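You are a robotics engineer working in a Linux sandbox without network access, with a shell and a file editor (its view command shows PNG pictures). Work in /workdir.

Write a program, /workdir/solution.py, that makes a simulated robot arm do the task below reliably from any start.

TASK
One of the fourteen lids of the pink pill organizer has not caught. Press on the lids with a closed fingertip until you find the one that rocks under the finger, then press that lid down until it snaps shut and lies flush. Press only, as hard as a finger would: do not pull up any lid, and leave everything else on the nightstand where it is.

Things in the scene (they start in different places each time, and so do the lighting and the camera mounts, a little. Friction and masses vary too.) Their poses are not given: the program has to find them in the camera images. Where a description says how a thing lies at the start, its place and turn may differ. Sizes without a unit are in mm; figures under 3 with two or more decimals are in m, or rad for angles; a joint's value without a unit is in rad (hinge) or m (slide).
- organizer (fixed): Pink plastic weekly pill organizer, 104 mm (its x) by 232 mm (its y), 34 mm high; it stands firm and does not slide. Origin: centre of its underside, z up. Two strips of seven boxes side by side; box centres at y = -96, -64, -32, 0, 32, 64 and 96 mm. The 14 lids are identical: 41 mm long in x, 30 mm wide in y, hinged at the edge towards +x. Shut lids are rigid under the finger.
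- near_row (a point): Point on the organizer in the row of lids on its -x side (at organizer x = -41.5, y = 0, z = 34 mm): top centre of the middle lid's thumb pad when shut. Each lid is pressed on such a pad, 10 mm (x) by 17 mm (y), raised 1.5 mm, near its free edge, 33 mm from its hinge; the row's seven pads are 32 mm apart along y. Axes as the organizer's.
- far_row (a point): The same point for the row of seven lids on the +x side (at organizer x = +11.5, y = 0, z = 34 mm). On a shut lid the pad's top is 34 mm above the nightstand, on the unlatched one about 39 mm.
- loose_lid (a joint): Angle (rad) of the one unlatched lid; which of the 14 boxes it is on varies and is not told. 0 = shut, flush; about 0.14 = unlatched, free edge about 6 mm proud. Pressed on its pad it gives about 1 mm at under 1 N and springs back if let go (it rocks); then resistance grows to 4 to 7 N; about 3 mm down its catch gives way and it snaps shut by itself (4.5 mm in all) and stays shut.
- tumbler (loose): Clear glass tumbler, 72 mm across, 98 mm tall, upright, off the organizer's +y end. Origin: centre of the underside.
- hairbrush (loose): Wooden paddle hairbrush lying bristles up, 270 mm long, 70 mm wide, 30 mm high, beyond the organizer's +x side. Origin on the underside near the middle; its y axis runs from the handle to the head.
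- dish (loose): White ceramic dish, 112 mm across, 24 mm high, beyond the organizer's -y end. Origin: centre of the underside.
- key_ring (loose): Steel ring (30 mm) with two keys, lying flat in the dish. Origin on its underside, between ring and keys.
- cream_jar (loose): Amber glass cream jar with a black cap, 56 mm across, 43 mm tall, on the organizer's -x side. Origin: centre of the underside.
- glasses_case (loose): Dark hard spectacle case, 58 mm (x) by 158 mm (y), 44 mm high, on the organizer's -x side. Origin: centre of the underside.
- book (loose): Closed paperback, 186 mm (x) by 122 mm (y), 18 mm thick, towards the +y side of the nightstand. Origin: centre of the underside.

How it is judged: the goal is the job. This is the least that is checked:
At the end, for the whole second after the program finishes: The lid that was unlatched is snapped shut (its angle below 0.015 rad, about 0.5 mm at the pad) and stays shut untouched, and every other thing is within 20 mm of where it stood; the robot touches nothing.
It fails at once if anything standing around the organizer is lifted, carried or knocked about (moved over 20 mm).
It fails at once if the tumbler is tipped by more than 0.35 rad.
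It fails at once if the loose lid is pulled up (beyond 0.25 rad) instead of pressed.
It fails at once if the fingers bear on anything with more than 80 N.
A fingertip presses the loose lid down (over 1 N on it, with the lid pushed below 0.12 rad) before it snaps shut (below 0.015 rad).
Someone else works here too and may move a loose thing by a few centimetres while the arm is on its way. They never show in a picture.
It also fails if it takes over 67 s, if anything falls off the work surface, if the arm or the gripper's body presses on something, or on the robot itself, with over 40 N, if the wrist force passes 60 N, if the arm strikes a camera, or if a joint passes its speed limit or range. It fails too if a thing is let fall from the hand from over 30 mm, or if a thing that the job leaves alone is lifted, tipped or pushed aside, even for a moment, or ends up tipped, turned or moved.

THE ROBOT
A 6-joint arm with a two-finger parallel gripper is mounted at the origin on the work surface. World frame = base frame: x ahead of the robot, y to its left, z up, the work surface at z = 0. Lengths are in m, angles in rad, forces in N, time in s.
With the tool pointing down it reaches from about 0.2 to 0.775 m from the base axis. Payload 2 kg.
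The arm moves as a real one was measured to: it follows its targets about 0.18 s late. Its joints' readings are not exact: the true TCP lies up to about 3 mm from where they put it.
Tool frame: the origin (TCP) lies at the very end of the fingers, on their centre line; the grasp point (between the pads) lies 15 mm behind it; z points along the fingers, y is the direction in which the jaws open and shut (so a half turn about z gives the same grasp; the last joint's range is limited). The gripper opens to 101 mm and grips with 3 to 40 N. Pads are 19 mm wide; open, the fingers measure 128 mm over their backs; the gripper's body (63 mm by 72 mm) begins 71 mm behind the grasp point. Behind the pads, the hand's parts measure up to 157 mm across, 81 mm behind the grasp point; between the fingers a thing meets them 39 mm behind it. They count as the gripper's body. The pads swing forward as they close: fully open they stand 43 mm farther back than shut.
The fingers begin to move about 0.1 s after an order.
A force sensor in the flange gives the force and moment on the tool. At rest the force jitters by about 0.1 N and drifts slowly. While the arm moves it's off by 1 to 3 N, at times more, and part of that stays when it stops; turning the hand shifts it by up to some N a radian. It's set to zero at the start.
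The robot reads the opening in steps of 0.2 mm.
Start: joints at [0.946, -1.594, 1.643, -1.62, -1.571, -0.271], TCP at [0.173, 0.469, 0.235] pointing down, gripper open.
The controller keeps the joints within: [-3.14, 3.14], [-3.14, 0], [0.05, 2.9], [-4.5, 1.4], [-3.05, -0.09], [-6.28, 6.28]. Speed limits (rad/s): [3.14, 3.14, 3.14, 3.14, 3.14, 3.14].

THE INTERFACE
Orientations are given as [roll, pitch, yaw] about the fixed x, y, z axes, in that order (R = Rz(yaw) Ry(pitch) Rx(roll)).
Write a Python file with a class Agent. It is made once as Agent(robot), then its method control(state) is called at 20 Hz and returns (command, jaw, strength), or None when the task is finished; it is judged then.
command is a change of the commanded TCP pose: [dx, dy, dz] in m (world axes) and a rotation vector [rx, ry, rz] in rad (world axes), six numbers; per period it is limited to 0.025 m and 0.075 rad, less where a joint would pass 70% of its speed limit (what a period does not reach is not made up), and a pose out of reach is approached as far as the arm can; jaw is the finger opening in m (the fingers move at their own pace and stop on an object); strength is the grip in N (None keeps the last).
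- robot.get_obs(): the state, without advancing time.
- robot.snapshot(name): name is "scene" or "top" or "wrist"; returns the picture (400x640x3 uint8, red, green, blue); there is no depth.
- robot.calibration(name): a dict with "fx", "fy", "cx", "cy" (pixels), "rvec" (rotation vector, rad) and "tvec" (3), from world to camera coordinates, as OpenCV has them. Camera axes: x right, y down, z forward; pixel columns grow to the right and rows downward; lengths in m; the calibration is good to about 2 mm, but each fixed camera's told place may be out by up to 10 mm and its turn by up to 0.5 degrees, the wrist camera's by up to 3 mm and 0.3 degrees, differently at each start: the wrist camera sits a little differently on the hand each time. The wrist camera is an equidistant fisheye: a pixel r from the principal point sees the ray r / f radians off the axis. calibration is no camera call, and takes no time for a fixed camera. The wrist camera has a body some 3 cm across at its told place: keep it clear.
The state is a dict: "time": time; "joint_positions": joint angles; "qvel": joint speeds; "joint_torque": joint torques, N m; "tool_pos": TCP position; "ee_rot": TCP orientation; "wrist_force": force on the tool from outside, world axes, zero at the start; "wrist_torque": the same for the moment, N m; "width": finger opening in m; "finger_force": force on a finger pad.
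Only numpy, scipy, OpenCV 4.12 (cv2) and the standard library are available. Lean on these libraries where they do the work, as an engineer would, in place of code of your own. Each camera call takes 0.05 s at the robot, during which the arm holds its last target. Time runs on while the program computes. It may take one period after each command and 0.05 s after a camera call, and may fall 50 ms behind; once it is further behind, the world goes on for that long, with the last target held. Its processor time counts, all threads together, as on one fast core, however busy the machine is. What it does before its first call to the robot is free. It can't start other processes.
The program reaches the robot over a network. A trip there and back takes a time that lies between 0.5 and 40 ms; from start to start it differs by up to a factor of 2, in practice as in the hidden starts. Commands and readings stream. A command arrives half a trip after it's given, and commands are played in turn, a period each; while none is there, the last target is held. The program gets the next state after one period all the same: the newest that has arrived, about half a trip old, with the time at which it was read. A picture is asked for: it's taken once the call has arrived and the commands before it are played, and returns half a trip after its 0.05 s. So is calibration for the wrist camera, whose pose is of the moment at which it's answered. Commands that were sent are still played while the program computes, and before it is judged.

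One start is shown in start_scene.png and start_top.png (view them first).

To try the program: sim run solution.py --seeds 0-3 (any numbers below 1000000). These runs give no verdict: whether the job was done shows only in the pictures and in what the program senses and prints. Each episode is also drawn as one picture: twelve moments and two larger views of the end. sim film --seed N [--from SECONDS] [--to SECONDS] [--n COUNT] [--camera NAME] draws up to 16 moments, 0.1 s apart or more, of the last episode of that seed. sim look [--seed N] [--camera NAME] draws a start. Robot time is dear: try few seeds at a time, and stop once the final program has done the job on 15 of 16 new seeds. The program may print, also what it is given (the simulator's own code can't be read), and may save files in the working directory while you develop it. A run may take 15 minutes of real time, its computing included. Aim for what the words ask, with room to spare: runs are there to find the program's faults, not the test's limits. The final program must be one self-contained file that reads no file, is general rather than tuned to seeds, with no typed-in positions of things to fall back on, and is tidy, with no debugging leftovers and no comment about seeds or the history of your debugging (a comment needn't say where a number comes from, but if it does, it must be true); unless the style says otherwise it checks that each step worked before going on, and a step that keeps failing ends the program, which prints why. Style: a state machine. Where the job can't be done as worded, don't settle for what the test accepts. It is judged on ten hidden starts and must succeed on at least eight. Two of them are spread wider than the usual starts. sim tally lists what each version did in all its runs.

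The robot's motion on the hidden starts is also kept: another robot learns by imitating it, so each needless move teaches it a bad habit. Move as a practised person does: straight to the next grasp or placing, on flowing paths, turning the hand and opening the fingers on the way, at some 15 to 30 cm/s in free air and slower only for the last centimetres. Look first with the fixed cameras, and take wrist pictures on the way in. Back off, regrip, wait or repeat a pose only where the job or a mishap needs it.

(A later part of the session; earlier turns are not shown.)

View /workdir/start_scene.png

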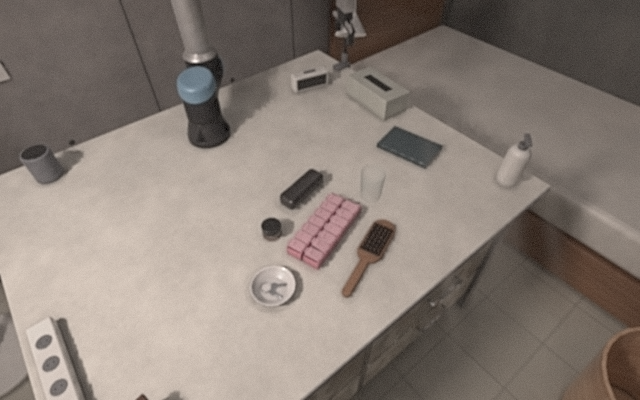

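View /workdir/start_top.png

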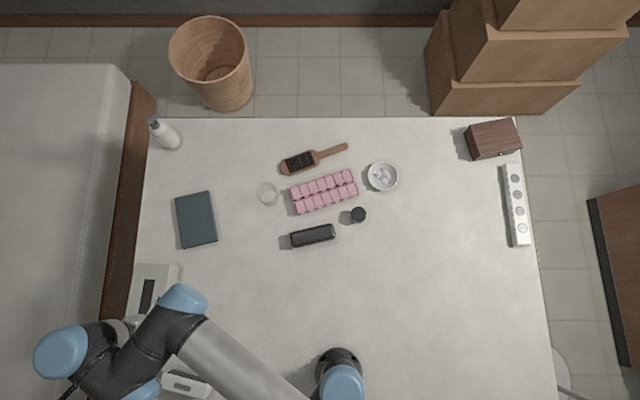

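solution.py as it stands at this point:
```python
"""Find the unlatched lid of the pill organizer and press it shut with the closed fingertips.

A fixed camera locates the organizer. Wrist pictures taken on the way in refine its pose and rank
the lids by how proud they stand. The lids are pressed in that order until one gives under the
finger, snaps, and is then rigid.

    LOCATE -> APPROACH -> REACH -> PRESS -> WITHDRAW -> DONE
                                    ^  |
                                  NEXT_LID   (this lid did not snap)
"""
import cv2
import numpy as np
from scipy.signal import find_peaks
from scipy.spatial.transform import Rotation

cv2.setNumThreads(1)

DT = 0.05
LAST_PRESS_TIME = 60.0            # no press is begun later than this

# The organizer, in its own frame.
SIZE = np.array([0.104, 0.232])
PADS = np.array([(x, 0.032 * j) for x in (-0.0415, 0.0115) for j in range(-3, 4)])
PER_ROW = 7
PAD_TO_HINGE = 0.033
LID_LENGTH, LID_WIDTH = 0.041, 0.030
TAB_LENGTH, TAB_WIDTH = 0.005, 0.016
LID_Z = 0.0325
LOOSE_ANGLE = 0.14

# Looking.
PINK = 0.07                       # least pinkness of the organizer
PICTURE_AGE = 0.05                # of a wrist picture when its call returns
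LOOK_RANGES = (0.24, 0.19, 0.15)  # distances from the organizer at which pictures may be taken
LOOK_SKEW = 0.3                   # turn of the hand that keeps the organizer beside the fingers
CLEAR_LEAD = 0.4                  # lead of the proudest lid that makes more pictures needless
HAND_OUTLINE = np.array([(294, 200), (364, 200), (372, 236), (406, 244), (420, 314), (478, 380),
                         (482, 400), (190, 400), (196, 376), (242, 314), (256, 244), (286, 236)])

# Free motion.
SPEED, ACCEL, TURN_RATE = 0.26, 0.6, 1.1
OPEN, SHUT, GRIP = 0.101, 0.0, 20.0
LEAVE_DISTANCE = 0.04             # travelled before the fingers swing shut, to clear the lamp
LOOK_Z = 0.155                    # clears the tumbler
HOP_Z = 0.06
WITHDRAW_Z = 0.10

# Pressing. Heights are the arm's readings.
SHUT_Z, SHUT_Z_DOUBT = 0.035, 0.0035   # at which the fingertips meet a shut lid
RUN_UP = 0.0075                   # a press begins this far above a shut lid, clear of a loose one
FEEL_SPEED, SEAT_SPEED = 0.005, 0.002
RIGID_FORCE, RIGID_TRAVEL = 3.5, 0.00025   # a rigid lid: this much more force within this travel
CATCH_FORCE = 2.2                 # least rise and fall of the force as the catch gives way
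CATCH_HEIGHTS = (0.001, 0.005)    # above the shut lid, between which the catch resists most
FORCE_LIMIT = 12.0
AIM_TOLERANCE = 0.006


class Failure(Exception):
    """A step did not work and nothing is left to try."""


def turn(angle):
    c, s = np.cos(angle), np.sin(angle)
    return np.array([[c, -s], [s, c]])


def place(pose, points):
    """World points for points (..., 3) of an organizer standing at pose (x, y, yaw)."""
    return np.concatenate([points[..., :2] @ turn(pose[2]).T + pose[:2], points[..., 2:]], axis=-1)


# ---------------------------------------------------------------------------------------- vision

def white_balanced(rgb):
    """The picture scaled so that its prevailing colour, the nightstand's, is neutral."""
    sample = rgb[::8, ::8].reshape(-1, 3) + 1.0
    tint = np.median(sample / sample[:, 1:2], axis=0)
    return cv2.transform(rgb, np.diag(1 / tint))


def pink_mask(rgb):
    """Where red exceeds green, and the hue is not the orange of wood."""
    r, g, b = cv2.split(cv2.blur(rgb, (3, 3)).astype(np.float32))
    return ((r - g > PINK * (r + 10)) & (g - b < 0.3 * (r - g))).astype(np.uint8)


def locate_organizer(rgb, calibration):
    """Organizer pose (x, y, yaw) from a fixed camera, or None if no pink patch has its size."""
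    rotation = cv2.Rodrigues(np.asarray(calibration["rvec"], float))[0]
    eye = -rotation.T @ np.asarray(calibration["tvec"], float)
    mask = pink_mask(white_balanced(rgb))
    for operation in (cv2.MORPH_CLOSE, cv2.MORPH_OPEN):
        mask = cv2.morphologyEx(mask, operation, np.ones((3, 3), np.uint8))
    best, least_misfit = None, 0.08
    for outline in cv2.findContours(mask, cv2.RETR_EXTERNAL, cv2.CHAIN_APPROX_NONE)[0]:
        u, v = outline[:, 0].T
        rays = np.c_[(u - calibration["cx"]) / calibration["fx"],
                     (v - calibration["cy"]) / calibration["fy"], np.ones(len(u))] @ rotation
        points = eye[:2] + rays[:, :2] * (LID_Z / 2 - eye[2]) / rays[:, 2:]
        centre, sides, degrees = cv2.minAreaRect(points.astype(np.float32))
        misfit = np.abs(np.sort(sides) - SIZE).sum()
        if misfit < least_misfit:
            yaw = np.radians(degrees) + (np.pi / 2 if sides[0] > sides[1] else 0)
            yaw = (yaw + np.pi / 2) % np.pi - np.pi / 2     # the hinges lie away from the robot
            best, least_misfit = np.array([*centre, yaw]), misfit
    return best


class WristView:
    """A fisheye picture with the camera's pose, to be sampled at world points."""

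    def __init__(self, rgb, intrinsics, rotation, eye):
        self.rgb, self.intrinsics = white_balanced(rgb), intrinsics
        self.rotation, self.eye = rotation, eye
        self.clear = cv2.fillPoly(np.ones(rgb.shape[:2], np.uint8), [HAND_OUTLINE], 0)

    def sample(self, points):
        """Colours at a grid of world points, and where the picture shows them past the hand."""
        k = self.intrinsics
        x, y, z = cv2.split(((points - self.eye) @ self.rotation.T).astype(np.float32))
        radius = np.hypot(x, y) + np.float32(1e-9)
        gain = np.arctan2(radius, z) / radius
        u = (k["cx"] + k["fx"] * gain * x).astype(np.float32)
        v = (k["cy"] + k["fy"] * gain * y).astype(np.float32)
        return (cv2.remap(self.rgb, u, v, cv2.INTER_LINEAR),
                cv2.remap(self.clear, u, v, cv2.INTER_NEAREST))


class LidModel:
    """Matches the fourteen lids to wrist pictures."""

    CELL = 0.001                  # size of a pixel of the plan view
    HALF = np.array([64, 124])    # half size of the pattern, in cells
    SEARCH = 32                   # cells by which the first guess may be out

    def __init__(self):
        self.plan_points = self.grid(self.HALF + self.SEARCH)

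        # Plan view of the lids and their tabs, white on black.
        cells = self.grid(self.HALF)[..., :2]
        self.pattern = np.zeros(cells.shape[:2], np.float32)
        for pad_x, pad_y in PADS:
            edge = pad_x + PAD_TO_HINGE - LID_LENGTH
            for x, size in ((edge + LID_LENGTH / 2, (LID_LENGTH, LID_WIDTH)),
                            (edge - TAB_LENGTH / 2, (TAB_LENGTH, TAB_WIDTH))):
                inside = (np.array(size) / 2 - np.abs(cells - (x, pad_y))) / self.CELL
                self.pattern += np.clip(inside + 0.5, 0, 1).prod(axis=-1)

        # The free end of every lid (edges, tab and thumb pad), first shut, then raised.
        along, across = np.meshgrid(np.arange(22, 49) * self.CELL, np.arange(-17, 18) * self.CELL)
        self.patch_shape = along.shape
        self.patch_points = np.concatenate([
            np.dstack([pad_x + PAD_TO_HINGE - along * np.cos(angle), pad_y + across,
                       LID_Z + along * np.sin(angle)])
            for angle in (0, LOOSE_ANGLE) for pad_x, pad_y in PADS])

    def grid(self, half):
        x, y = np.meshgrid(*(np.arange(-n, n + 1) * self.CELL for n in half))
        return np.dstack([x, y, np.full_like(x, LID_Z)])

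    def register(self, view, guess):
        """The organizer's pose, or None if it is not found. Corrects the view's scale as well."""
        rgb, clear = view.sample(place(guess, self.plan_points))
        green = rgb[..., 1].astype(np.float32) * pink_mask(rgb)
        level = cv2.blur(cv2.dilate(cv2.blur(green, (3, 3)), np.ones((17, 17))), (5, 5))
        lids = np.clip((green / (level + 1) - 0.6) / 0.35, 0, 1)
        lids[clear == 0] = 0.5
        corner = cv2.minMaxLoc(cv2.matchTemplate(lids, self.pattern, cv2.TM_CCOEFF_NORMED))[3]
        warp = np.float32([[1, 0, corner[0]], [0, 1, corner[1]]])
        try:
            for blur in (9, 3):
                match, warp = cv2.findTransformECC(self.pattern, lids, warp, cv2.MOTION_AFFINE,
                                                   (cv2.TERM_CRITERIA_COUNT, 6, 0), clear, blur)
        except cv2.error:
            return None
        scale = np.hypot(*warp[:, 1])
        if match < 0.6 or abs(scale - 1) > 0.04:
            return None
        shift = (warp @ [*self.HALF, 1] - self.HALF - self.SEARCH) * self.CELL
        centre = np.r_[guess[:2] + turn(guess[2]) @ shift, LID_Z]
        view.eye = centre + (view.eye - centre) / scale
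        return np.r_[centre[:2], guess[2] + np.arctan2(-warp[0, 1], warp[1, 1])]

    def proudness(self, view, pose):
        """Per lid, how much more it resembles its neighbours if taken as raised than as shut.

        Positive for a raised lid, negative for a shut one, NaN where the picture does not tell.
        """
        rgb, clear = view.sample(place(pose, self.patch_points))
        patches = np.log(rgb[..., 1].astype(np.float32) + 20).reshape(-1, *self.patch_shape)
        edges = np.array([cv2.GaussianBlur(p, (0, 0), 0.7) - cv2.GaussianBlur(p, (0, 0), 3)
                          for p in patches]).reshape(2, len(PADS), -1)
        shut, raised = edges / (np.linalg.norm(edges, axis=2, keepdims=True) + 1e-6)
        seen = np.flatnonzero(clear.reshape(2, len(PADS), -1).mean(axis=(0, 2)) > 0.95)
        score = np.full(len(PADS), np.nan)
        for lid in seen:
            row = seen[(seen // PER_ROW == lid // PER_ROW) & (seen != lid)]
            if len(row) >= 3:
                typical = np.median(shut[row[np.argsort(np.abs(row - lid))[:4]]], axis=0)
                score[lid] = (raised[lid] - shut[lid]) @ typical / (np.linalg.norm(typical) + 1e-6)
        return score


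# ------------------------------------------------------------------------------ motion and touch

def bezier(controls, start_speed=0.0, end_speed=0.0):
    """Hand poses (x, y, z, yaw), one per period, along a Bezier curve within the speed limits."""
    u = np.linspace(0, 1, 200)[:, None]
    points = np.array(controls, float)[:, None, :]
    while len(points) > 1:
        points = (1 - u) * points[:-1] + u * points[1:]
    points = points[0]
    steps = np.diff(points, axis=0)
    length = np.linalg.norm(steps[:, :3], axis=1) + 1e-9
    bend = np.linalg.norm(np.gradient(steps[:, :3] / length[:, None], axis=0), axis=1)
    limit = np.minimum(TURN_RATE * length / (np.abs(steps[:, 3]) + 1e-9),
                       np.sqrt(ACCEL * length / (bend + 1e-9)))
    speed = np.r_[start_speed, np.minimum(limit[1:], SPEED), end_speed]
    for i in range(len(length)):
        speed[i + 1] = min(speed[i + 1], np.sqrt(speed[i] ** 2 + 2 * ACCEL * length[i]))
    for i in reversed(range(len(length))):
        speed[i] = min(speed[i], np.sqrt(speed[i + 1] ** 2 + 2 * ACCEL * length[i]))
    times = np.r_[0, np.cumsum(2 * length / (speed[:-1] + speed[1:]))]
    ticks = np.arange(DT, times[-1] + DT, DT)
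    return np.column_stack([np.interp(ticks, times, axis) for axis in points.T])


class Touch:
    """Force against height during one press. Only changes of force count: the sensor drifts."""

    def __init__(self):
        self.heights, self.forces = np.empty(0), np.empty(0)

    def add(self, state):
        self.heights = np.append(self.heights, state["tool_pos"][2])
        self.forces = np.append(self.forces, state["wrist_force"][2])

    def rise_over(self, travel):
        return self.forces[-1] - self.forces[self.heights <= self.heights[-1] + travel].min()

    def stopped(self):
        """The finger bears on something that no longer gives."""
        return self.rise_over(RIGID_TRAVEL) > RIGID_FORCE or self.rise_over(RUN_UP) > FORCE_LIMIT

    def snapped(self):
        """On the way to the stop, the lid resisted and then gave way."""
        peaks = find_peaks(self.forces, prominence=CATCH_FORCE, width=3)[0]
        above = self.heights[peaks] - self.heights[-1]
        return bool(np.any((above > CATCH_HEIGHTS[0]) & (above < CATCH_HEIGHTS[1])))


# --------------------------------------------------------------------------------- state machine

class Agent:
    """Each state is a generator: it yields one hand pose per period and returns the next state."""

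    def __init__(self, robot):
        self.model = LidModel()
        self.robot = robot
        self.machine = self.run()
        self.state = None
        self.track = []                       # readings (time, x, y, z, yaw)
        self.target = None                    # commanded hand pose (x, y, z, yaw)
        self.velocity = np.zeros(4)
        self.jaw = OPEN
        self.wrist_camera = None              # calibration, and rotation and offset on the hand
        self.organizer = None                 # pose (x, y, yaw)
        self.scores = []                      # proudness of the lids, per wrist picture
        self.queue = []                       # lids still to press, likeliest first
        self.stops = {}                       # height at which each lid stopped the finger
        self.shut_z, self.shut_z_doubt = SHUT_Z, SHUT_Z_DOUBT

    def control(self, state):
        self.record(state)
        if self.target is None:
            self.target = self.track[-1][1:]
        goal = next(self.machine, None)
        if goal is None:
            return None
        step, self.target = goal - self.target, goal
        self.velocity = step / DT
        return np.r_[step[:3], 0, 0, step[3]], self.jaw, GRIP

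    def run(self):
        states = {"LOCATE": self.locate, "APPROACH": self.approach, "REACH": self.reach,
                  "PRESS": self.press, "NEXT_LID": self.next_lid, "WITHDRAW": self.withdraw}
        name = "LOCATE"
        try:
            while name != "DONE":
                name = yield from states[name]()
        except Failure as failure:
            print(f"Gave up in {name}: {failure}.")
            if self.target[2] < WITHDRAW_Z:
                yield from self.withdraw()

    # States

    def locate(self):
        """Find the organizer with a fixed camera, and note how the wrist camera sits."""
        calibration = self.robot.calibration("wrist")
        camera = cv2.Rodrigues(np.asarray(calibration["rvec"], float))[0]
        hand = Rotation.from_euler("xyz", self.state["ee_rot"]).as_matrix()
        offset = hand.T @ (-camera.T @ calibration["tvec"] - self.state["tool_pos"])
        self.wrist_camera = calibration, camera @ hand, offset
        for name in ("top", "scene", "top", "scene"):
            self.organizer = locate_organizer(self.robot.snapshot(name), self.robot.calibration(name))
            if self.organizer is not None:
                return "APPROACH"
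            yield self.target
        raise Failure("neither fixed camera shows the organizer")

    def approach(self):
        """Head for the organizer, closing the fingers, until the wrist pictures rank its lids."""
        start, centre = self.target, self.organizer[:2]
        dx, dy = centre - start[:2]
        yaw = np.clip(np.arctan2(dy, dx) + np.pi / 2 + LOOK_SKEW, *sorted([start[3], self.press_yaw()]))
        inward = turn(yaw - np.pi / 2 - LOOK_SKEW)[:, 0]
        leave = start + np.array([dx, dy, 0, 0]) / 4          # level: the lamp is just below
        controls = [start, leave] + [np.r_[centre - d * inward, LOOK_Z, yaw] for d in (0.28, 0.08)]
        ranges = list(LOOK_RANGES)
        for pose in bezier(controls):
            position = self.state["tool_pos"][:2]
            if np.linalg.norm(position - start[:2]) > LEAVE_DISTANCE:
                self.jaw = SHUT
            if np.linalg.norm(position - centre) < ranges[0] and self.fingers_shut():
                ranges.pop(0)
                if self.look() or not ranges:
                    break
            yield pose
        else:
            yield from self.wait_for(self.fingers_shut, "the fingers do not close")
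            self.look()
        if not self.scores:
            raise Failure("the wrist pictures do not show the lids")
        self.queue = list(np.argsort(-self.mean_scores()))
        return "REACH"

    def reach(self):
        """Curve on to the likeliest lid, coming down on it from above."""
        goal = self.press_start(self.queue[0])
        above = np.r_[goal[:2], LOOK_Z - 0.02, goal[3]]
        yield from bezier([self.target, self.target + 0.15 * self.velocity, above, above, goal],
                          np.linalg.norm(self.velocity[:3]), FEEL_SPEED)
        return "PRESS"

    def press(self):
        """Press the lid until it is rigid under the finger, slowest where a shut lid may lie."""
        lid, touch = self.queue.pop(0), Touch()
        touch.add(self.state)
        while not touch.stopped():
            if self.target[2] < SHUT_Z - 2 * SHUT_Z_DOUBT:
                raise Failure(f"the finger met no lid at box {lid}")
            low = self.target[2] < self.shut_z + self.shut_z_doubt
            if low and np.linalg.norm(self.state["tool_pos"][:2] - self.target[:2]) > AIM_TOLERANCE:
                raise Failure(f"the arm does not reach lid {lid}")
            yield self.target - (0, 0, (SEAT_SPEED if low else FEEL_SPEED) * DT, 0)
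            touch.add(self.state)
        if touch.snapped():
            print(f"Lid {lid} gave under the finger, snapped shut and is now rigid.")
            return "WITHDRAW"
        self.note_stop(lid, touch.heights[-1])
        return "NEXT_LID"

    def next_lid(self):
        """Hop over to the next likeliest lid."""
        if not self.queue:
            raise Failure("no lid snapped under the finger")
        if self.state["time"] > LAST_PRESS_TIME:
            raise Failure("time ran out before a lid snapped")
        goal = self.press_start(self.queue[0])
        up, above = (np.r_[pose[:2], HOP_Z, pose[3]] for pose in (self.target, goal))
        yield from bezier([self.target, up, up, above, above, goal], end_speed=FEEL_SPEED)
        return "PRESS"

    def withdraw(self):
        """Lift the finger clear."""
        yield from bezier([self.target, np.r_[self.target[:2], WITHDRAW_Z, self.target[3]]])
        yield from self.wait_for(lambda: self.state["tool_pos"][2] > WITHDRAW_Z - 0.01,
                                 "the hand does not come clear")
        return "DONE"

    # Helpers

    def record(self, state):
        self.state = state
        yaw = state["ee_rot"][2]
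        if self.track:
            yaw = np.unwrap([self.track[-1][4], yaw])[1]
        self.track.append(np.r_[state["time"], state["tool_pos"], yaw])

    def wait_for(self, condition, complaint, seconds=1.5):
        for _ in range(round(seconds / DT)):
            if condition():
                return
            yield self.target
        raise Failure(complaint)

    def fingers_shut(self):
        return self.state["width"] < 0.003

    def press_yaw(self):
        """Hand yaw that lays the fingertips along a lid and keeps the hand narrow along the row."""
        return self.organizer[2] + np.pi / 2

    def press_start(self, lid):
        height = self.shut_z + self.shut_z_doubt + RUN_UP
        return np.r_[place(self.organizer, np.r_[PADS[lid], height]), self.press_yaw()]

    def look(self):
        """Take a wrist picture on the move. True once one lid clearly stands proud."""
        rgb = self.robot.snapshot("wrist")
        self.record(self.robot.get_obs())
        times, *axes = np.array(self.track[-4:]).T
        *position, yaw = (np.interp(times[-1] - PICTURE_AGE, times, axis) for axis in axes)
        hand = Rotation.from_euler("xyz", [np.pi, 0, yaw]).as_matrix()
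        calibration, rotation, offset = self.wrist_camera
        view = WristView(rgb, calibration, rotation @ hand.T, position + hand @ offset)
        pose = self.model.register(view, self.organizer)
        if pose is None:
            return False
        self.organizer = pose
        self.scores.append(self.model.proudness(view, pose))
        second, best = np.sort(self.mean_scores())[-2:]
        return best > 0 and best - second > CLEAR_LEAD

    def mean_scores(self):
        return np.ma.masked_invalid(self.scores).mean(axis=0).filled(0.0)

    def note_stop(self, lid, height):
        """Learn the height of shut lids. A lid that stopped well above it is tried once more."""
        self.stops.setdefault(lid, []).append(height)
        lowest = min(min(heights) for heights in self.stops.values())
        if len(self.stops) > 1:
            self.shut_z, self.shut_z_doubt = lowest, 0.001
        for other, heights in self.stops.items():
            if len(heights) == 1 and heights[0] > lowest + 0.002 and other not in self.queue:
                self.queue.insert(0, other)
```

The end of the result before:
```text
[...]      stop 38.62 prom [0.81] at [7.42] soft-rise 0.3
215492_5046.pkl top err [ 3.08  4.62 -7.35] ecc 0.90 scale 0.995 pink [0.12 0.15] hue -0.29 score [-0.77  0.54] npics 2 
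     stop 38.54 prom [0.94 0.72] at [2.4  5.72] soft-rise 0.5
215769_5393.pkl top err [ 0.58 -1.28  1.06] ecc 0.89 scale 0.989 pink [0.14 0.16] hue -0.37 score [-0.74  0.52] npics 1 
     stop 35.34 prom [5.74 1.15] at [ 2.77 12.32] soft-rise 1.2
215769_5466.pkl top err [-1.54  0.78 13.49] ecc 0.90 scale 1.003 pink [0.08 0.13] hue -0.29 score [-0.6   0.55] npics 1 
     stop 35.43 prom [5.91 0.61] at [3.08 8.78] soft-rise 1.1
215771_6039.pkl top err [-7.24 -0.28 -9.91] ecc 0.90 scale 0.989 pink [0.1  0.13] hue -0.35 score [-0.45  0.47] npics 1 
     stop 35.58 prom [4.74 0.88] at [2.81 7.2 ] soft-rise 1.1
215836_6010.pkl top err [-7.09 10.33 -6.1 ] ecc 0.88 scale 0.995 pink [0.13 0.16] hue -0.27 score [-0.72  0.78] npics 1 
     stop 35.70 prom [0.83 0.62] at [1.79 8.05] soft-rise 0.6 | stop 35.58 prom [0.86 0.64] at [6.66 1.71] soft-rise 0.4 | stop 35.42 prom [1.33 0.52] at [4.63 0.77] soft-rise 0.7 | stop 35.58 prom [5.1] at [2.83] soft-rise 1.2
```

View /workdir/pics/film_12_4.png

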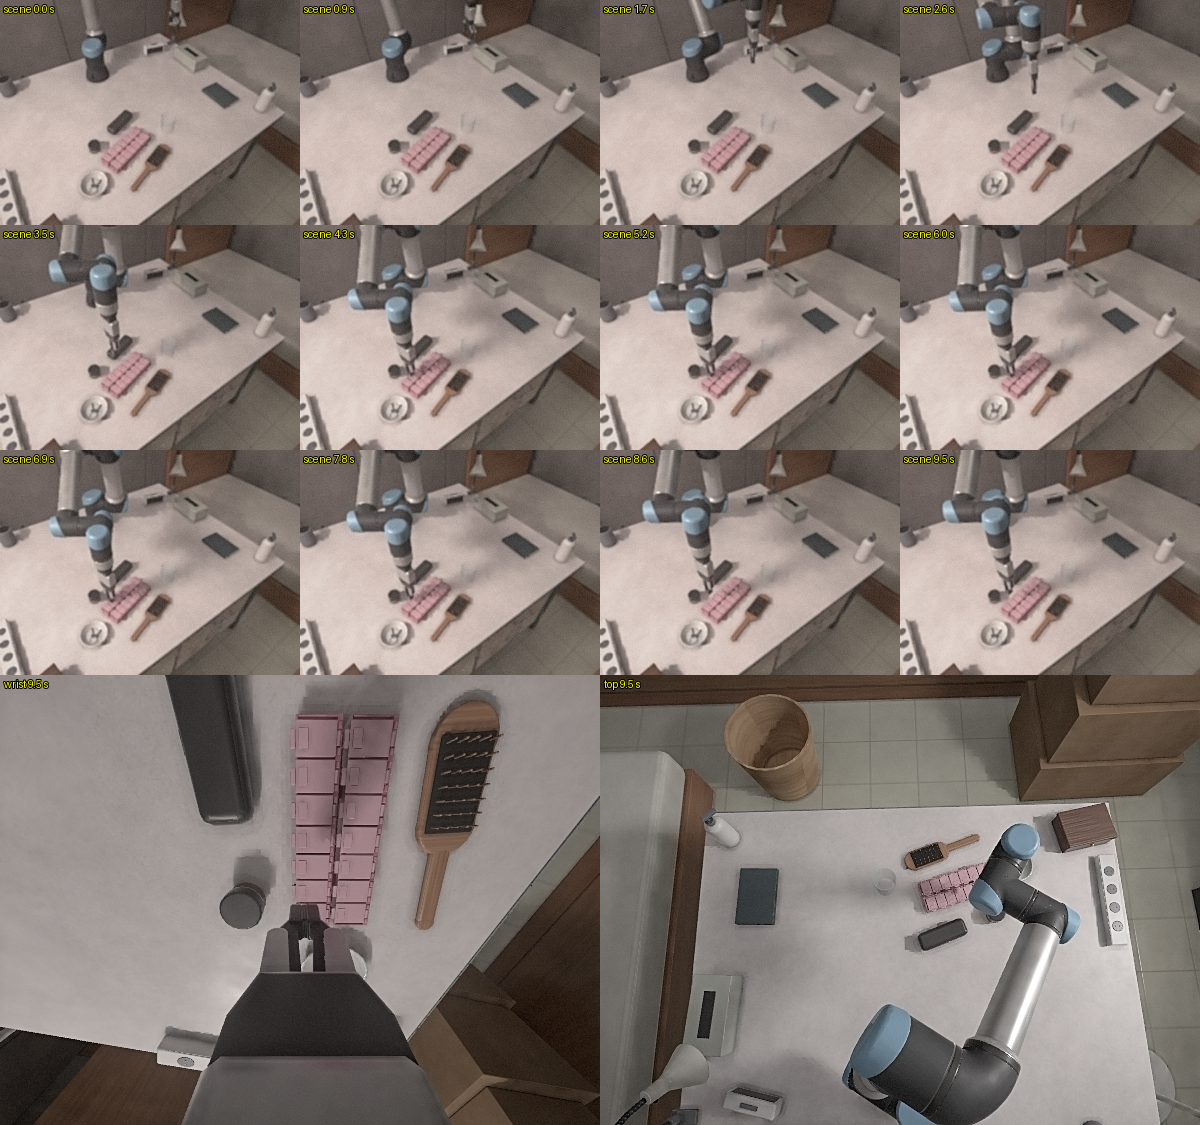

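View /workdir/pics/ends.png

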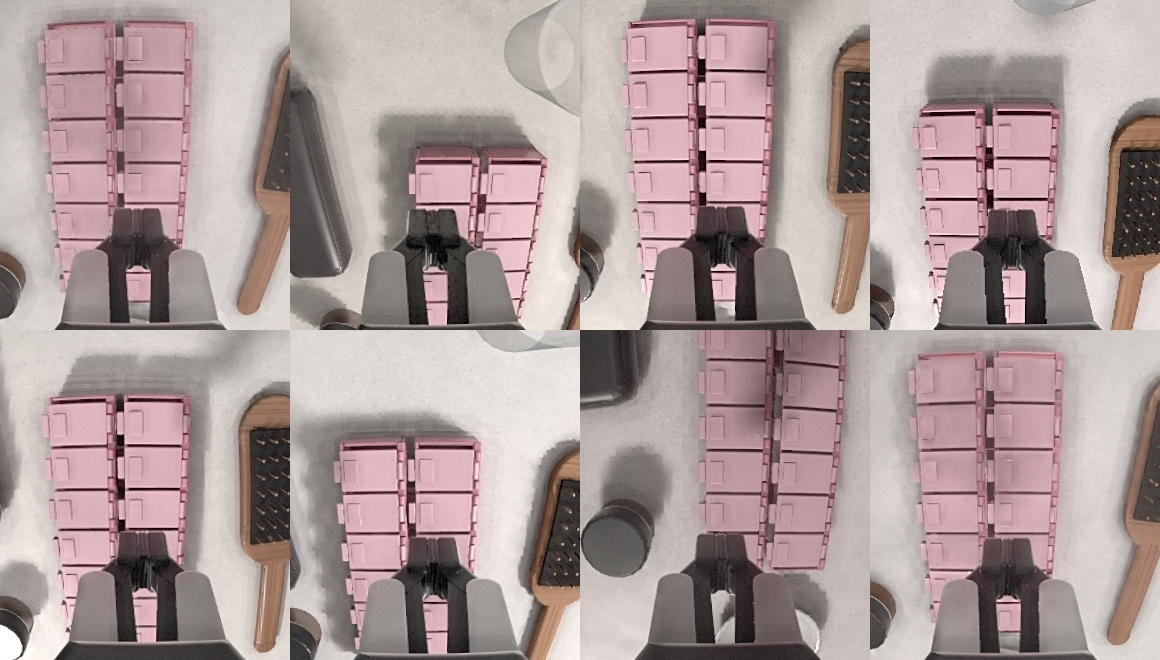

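```bash
cd /workdir; cat > stress.py <<'E'
import pickle,cv2,numpy as np,glob,sys
from solution import *
import solution
M=LidModel();rng=np.random.default_rng(0)
D=[pickle.load(open(f,'rb')) for f in sorted(glob.glob('data/r_*'))]
def glare(im,k):
    m=cv2.GaussianBlur(pink_mask(white_balanced(im)).astype(np.float32),(0,0),2)[...,None]; return im+m*k
P={'none':lambda i:i,'dark':lambda i:i*.4+rng.normal(0,3,i.shape),'bright':lambda i:i*1.45,'warm':lambda i:i*[1.15,1,.8],'cold':lambda i:i*[.85,1,1.15],
   'desat.6':lambda i:i*.6+.4*i.mean(2,keepdims=True),'desat.45':lambda i:i*.45+.55*i.mean(2,keepdims=True),'blur':lambda i:cv2.GaussianBlur(i,(0,0),1.3)+rng.normal(0,5,i.shape)}
for pk in(.07,.05,.04):
  solution.PINK=pk;print('PINK',pk)
  for name,fn in P.items():
    f=lambda im:np.clip(fn(im.astype(np.float32)),0,255).astype(np.uint8);t=w=r=0;errs=[0];te=[0];lead=[9]
    for d in D:
        g=locate_organizer(f(d['pics'][0][1]),d['cal']['top'])
        if g is not None: t+=1;te.append(np.linalg.norm((g-d['org'])[:2]))
        H=np.array(d['hist']);n,im,a,b=[p for p in d['pics'] if p[0]=='wrist'][0]
        p=np.array([np.interp(b['time']-.05,H[:,0],x) for x in H.T[1:]]);h=Rotation.from_euler('xyz',[np.pi,0,p[3]]).as_matrix()
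        v=WristView(f(im),d['cal']['wrist'],d['mr']@h.T,p[:3]+h@d['mo']);q=M.register(v,d['org']+rng.uniform(-1,1,3)*[.02,.02,.05])
        if q is None: continue
        w+=1;errs.append(np.linalg.norm((q-d['org'])[:2]));s=np.nan_to_num(M.proudness(v,q));r+=s.argmax()==np.nanargmax(d['scores'][0]);lead.append(np.diff(np.sort(s))[-1])
    print('  %-9s top %d (%.0f mm) wrist %d right %d of %d err %.1f lead %.2f'%(name,t,max(te)*1e3,w,r,len(D),max(errs)*1e3,min(lead)))
E
python3 stress.py
```

```text
PINK 0.07
  none      top 8 (13 mm) wrist 8 right 8 of 8 err 2.7 lead 0.92
  dark      top 8 (13 mm) wrist 8 right 8 of 8 err 3.2 lead 1.04
  bright    top 8 (13 mm) wrist 8 right 8 of 8 err 2.7 lead 0.59
  warm      top 8 (13 mm) wrist 8 right 8 of 8 err 2.7 lead 0.93
  cold      top 8 (13 mm) wrist 8 right 8 of 8 err 2.7 lead 0.91
  desat.6   top 8 (12 mm) wrist 7 right 7 of 8 err 3.5 lead 1.17
  desat.45  top 7 (16 mm) wrist 3 right 3 of 8 err 3.8 lead 0.53
  blur      top 8 (14 mm) wrist 8 right 8 of 8 err 2.4 lead 0.74
PINK 0.05
  none      top 8 (13 mm) wrist 8 right 8 of 8 err 2.5 lead 0.88
  dark      top 8 (14 mm) wrist 8 right 8 of 8 err 2.9 lead 1.06
  bright    top 8 (13 mm) wrist 8 right 7 of 8 err 32.1 lead 0.50
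  warm      top 8 (13 mm) wrist 8 right 8 of 8 err 2.5 lead 0.87
  cold      top 8 (13 mm) wrist 8 right 8 of 8 err 2.6 lead 0.88
  desat.6   top 8 (13 mm) wrist 8 right 8 of 8 err 2.9 lead 0.98
  desat.45  top 8 (13 mm) wrist 7 right 7 of 8 err 3.4 lead 1.18
  blur      top 8 (13 mm) wrist 8 right 8 of 8 err 2.2 lead 0.62
PINK 0.04
  none      top 8 (12 mm) wrist 8 right 8 of 8 err 2.5 lead 0.86
  dark      top 8 (723 mm) wrist 8 right 8 of 8 err 3.1 lead 0.95
  bright    top 8 (464 mm) wrist 8 right 7 of 8 err 32.0 lead 0.51
  warm      top 8 (12 mm) wrist 8 right 8 of 8 err 2.5 lead 0.85
  cold      top 8 (461 mm) wrist 8 right 8 of 8 err 2.5 lead 0.86
  desat.6   top 8 (13 mm) wrist 8 right 8 of 8 err 2.7 lead 0.91
  desat.45  top 8 (13 mm) wrist 8 right 8 of 8 err 3.0 lead 1.00
  blur      top 8 (718 mm) wrist 8 right 8 of 8 err 2.6 lead 0.61
```

```bash
cd /workdir; python3 - <<'E'
s=open('solution.py').read()
s=s.replace('''def pink_mask(rgb):
    """Where red exceeds green, and the hue is not the orange of wood."""
    r, g, b = cv2.split(cv2.blur(rgb, (3, 3)).astype(np.float32))
    return ((r - g > PINK * (r + 10)) & (g - b < 0.3 * (r - g))).astype(np.uint8)
''','''def pinkness(rgb):
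    """Share by which red exceeds green; zero where the hue is the orange of wood."""
    r, g, b = cv2.split(cv2.blur(rgb, (3, 3)).astype(np.float32))
    return (r - g) / (r + 10) * (g - b < 0.3 * (r - g))
''')
s=s.replace("mask = pink_mask(white_balanced(rgb))","mask = (pinkness(white_balanced(rgb)) > PINK).astype(np.uint8)")
s=s.replace('''        green = rgb[..., 1].astype(np.float32) * pink_mask(rgb)
''','''        pink = pinkness(rgb)
        green = rgb[..., 1].astype(np.float32) * (pink > 0.3 * np.percentile(pink, 85))
''')
s=s.replace("np.array([64, 124])","np.array([64, 140])").replace("SEARCH = 32 ","SEARCH = 28 ").replace("CATCH_FORCE = 2.2","CATCH_FORCE = 2.5")
s=s.replace("# least pinkness of the organizer","# least pinkness of the organizer in a fixed camera's picture")
open('solution.py','w').write(s)
E
sed -i 's/for pk in(.07,.05,.04)/for pk in(.07,)/' stress.py; python3 stress.py
cat > tm.py <<'E'
exec(open('stress.py').read().split('def glare')[0])
import time
d=D[1];H=np.array(d['hist']);n,im,a,b=[p for p in d['pics'] if p[0]=='wrist'][0]
p=np.array([np.interp(b['time']-.05,H[:,0],x) for x in H.T[1:]]);h=Rotation.from_euler('xyz',[np.pi,0,p[3]]).as_matrix()
for i in range(3):
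    t=time.process_time();v=WristView(im,d['cal']['wrist'],d['mr']@h.T,p[:3]+h@d['mo']);q=M.register(v,d['org']);M.proudness(v,q);print(time.process_time()-t)
E
python3 tm.py
```

```text
PINK 0.07
  none      top 8 (13 mm) wrist 8 right 8 of 8 err 2.5 lead 0.94
  dark      top 8 (13 mm) wrist 8 right 8 of 8 err 3.1 lead 1.10
  bright    top 8 (13 mm) wrist 8 right 8 of 8 err 2.5 lead 0.49
  warm      top 8 (13 mm) wrist 8 right 8 of 8 err 2.5 lead 0.93
  cold      top 8 (13 mm) wrist 8 right 8 of 8 err 2.5 lead 0.95
  desat.6   top 8 (12 mm) wrist 8 right 8 of 8 err 2.5 lead 0.94
  desat.45  top 7 (16 mm) wrist 8 right 8 of 8 err 2.5 lead 0.97
  blur      top 8 (14 mm) wrist 8 right 8 of 8 err 2.3 lead 0.61
0.0718181010000003
0.06866064000000005
0.06470240999999977
```

```bash
cd /workdir; python3 - <<'E'
s=open('solution.py').read()
a=s.index('        try:\n            while name != "DONE"');b=s.index('    # States')
s=s[:a]+'''        while name != "DONE":
            try:
                name = yield from states[name]()
            except Failure as failure:
                print(f"Gave up in {name}: {failure}.")
                name = "WITHDRAW" if self.target[2] < WITHDRAW_Z else "DONE"

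'''+s[b:]
s=s.replace("HAND_OUTLINE =","# The closed hand in the wrist picture, with a margin (pixels).\nHAND_OUTLINE =")
open('solution.py','w').write(s)
E
sim run solution.py --seeds 100-107
```

```text
seed 100: ran (9.2 s)
  peaks (forces smoothed over 0.04 s; joint_speed as a share of its limit): {'wrist_N': 6.11, 'joint_speed': 0.21}
  printed:
    Lid 7 gave under the finger, snapped shut and is now rigid.
seed 101: ran (8.7 s)
  peaks (forces smoothed over 0.04 s; joint_speed as a share of its limit): {'wrist_N': 5.89, 'joint_speed': 0.21}
  printed:
    Lid 12 gave under the finger, snapped shut and is now rigid.
seed 102: ran (8.77 s)
  peaks (forces smoothed over 0.04 s; joint_speed as a share of its limit): {'wrist_N': 5.85, 'joint_speed': 0.21}
  printed:
    Lid 5 gave under the finger, snapped shut and is now rigid.
seed 103: ran (8.9 s)
  peaks (forces smoothed over 0.04 s; joint_speed as a share of its limit): {'wrist_N': 6.13, 'joint_speed': 0.23}
  printed:
    Lid 6 gave under the finger, snapped shut and is now rigid.
seed 104: ran (8.99 s)
  peaks (forces smoothed over 0.04 s; joint_speed as a share of its limit): {'wrist_N': 5.86, 'joint_speed': 0.21}
  printed:
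    Lid 9 gave under the finger, snapped shut and is now rigid.
seed 105: ran (9.26 s)
  peaks (forces smoothed over 0.04 s; joint_speed as a share of its limit): {'wrist_N': 6.98, 'joint_speed': 0.4}
  printed:
    Lid 5 gave under the finger, snapped shut and is now rigid.
seed 106: ran (9.07 s)
  peaks (forces smoothed over 0.04 s; joint_speed as a share of its limit): {'wrist_N': 6.02, 'joint_speed': 0.29}
  printed:
    Lid 1 gave under the finger, snapped shut and is now rigid.
seed 107: ran (8.91 s)
  peaks (forces smoothed over 0.04 s; joint_speed as a share of its limit): {'wrist_N': 6.27, 'joint_speed': 0.28}
  printed:
    Lid 0 gave under the finger, snapped shut and is now rigid.
seed 100 drawn, picture: /workdir/pics/film_21_100.png
seed 101 drawn, picture: /workdir/pics/film_21_101.png
seed 102 drawn, picture: /workdir/pics/film_21_102.png
seed 103 drawn, picture: /workdir/pics/film_21_103.png
seed 104 drawn, picture: /workdir/pics/film_21_104.png
seed 105 drawn, picture: /workdir/pics/film_21_105.png
seed 106 drawn, picture: /workdir/pics/film_21_106.png
seed 107 drawn, picture: /workdir/pics/film_21_107.png
8 run
```

```bash
cd /workdir; cat > sheet.py <<'E'
import cv2,numpy as np,glob,sys
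T=[]
for s in range(int(sys.argv[1]),int(sys.argv[2])+1):
    im=cv2.imread(glob.glob(f'pics/film_*_{s}.png')[-1])
    z=lambda a:cv2.resize(a,(270,270),interpolation=cv2.INTER_CUBIC)
    t=np.hstack([z(im[55:205,70:250]),z(im[505:655,970:1150]),im[690:960,180:450]]);cv2.putText(t,str(s),(3,15),0,.55,(0,255,255),2);T.append(t)
cv2.imwrite('pics/sheet.png',np.vstack([np.hstack(T[i:i+2]) for i in range(0,len(T),2)]))
E
python3 sheet.py 100 107
```

View /workdir/pics/sheet.png

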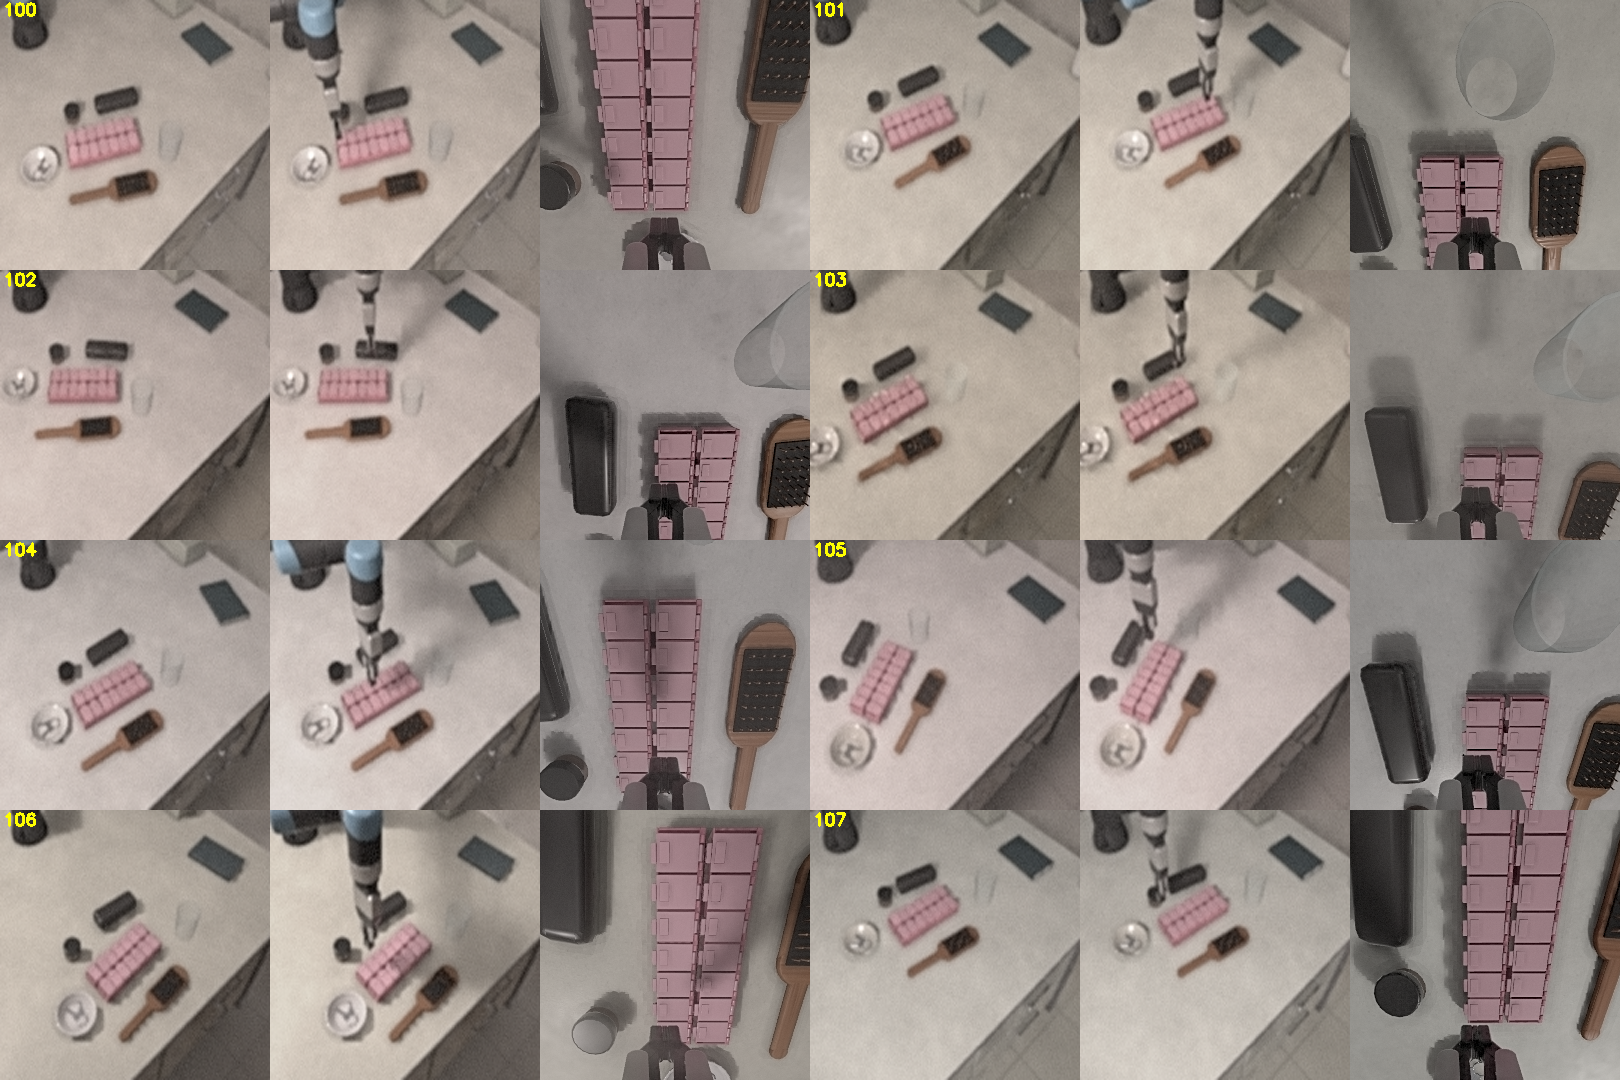

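```bash
cd /workdir; sim run solution.py --seeds 108-115 | grep -v drawn; python3 sheet.py 108 115; sim film --seed 103 --from 2.6 --to 8.6 --n 12 --camera wrist; sim tally
```

View /workdir/pics/sheet.png

```text
seed 108: ran (8.78 s)
  peaks (forces smoothed over 0.04 s; joint_speed as a share of its limit): {'wrist_N': 6.58, 'joint_speed': 0.24}
  printed:
    Lid 7 gave under the finger, snapped shut and is now rigid.
seed 109: ran (8.27 s)
  peaks (forces smoothed over 0.04 s; joint_speed as a share of its limit): {'wrist_N': 5.77, 'joint_speed': 0.18}
  printed:
    Lid 5 gave under the finger, snapped shut and is now rigid.
seed 110: ran (8.56 s)
  peaks (forces smoothed over 0.04 s; joint_speed as a share of its limit): {'wrist_N': 6.84, 'joint_speed': 0.41}
  printed:
    Lid 5 gave under the finger, snapped shut and is now rigid.
seed 111: ran (9.0 s)
  peaks (forces smoothed over 0.04 s; joint_speed as a share of its limit): {'wrist_N': 6.23, 'joint_speed': 0.27}
  printed:
    Lid 8 gave under the finger, snapped shut and is now rigid.
seed 112: ran (9.12 s)
  peaks (forces smoothed over 0.04 s; joint_speed as a share of its limit): {'wrist_N': 6.73, 'joint_speed': 0.45}
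  printed:
    Lid 3 gave under the finger, snapped shut and is now rigid.
seed 113: ran (8.97 s)
  peaks (forces smoothed over 0.04 s; joint_speed as a share of its limit): {'wrist_N': 5.6, 'joint_speed': 0.3}
  printed:
    Lid 9 gave under the finger, snapped shut and is now rigid.
seed 114: ran (8.49 s)
  peaks (forces smoothed over 0.04 s; joint_speed as a share of its limit): {'wrist_N': 6.09, 'joint_speed': 0.21}
  printed:
    Lid 8 gave under the finger, snapped shut and is now rigid.
seed 115: ran (9.26 s)
  peaks (forces smoothed over 0.04 s; joint_speed as a share of its limit): {'wrist_N': 6.21, 'joint_speed': 0.34}
  printed:
    Lid 0 gave under the finger, snapped shut and is now rigid.
8 run
picture: /workdir/pics/part_2_103.png
version 1, probe0.py: 2 runs, on seeds 0-1; peak wrist force 0 N, highest fall 0 mm, largest shift of a thing to be left alone 0 mm
version 2, probe1.py: 3 runs, on seeds 0-2; peak wrist force 33 N, highest fall 0 mm, largest shift of a thing to be left alone 0 mm
version 3, dev.py: 4 runs, on seeds 0-3; peak wrist force 35 N, highest fall 0 mm, largest shift of a thing to be left alone 0 mm
version 4, dev.py: 3 runs, on seeds 4-6; peak wrist force 6 N, highest fall 0 mm, largest shift of a thing to be left alone 0 mm
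version 5, dev_wrong.py: 1 runs, on seeds 1; peak wrist force 6 N, highest fall 0 mm, largest shift of a thing to be left alone 0 mm
version 6, solution.py as it stands: 16 runs, on seeds 100-115; peak wrist force 7 N, highest fall 0 mm, largest shift of a thing to be left alone 0 mm
```

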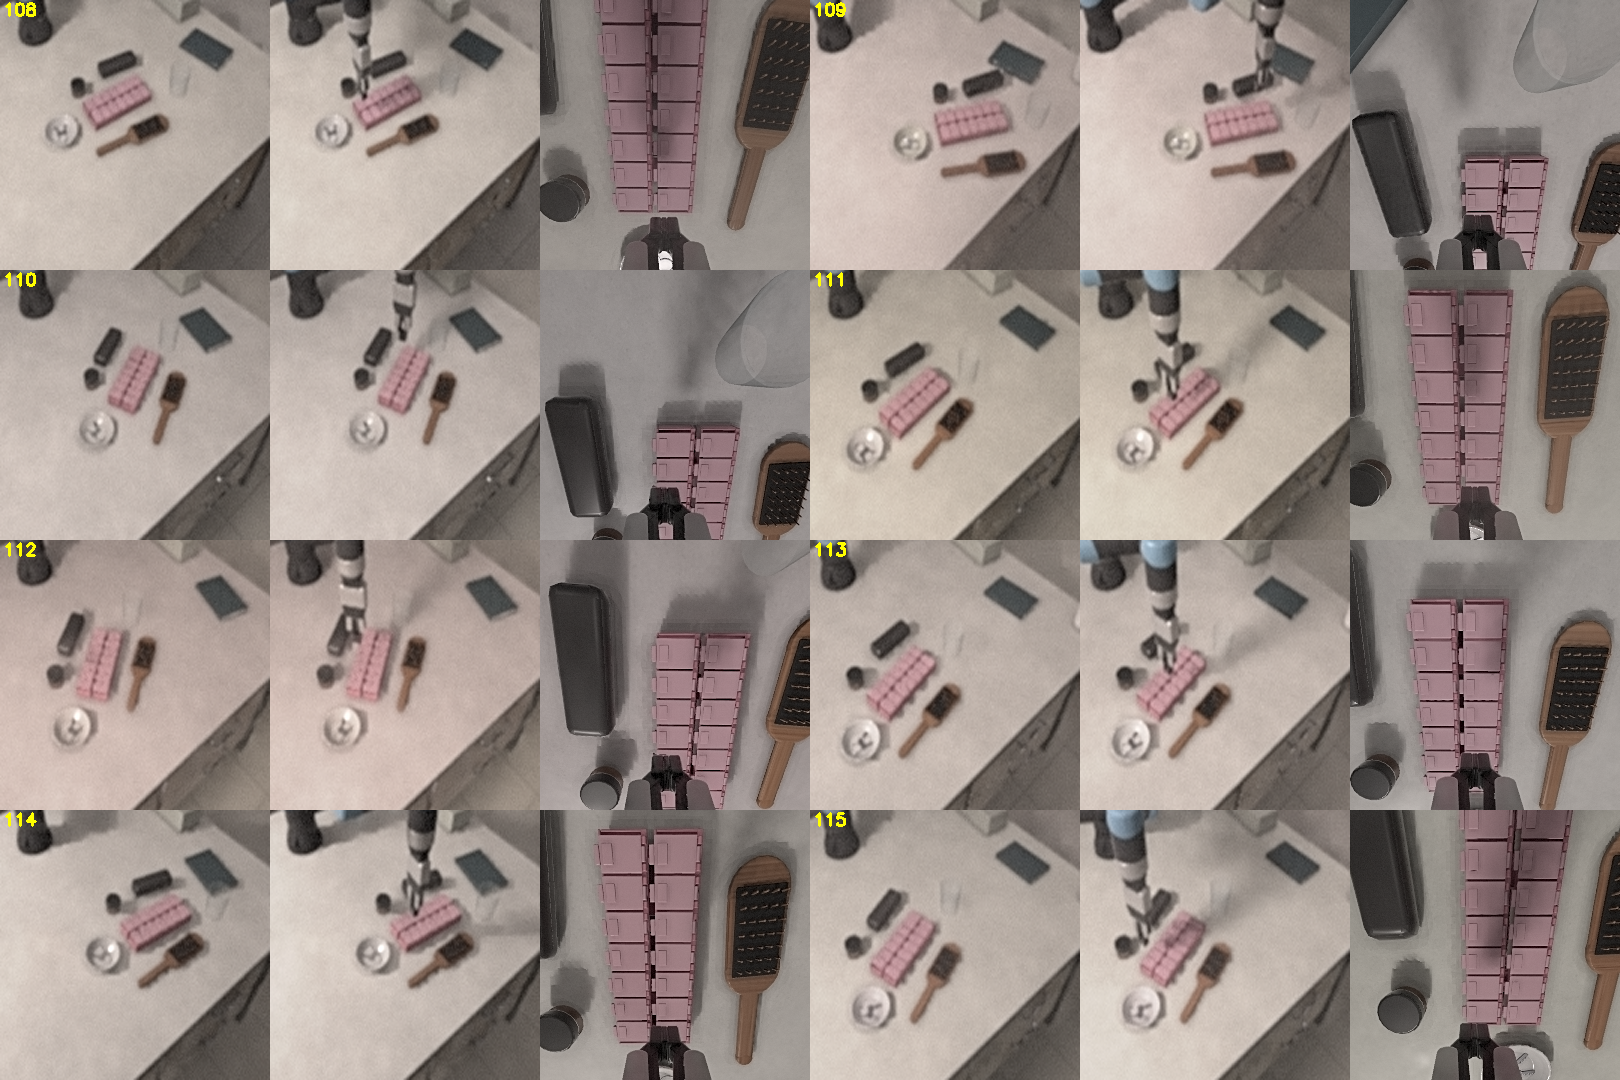

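View /workdir/pics/part_2_103.png

```bash
cd /workdir; mkdir -p scratch; mv probe*.py v?.py vis.py dev*.py tail.py wrong.py plot.py marg.py stress.py tm.py sheet.py data scratch/; rm -rf __pycache__; ls; grep -n -i -E "debug|seed|open\(" solution.py; sed -n 1,60p solution.py
```

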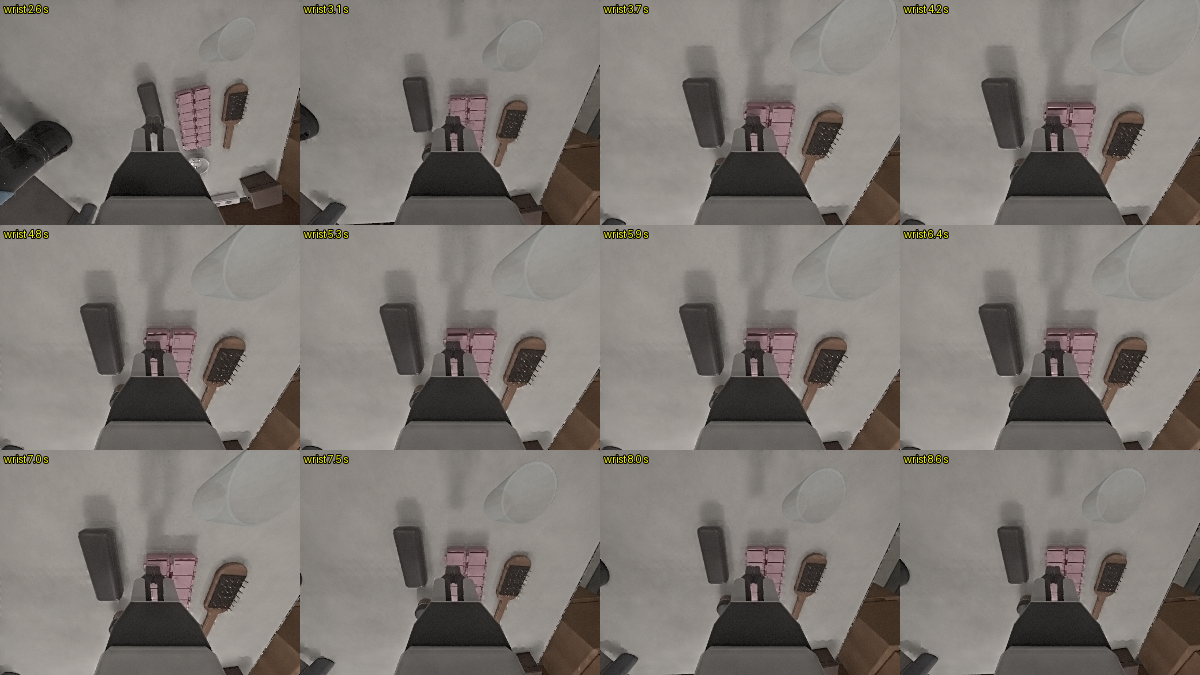

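```text
pics
scratch
solution.py
start_scene.png
start_top.png
"""Find the unlatched lid of the pill organizer and press it shut with the closed fingertips.

A fixed camera locates the organizer. Wrist pictures taken on the way in refine its pose and rank
the lids by how proud they stand. The lids are pressed in that order until one gives under the
finger, snaps, and is then rigid.

    LOCATE -> APPROACH -> REACH -> PRESS -> WITHDRAW -> DONE
                                    ^  |
                                  NEXT_LID   (this lid did not snap)
"""
import cv2
import numpy as np
from scipy.signal import find_peaks
from scipy.spatial.transform import Rotation

cv2.setNumThreads(1)

DT = 0.05
LAST_PRESS_TIME = 60.0            # no press is begun later than this

# The organizer, in its own frame.
SIZE = np.array([0.104, 0.232])
PADS = np.array([(x, 0.032 * j) for x in (-0.0415, 0.0115) for j in range(-3, 4)])
PER_ROW = 7
PAD_TO_HINGE = 0.033
LID_LENGTH, LID_WIDTH = 0.041, 0.030
TAB_LENGTH, TAB_WIDTH = 0.005, 0.016
LID_Z = 0.0325
LOOSE_ANGLE = 0.14

# Looking.
PINK = 0.07                       # least pinkness of the organizer in a fixed camera's picture
PICTURE_AGE = 0.05                # of a wrist picture when its call returns
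LOOK_RANGES = (0.24, 0.19, 0.15)  # distances from the organizer at which pictures may be taken
LOOK_SKEW = 0.3                   # turn of the hand that keeps the organizer beside the fingers
CLEAR_LEAD = 0.4                  # lead of the proudest lid that makes more pictures needless
# The closed hand in the wrist picture, with a margin (pixels).
HAND_OUTLINE = np.array([(294, 200), (364, 200), (372, 236), (406, 244), (420, 314), (478, 380),
                         (482, 400), (190, 400), (196, 376), (242, 314), (256, 244), (286, 236)])

# Free motion.
SPEED, ACCEL, TURN_RATE = 0.26, 0.6, 1.1
OPEN, SHUT, GRIP = 0.101, 0.0, 20.0
LEAVE_DISTANCE = 0.04             # travelled before the fingers swing shut, to clear the lamp
LOOK_Z = 0.155                    # clears the tumbler
HOP_Z = 0.06
WITHDRAW_Z = 0.10

# Pressing. Heights are the arm's readings.
SHUT_Z, SHUT_Z_DOUBT = 0.035, 0.0035   # at which the fingertips meet a shut lid
RUN_UP = 0.0075                   # a press begins this far above a shut lid, clear of a loose one
FEEL_SPEED, SEAT_SPEED = 0.005, 0.002
RIGID_FORCE, RIGID_TRAVEL = 3.5, 0.00025   # a rigid lid: this much more force within this travel
CATCH_FORCE = 2.5                 # least rise and fall of the force as the catch gives way
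CATCH_HEIGHTS = (0.001, 0.005)    # above the shut lid, between which the catch resists most
FORCE_LIMIT = 12.0
AIM_TOLERANCE = 0.006


class Failure(Exception):
```

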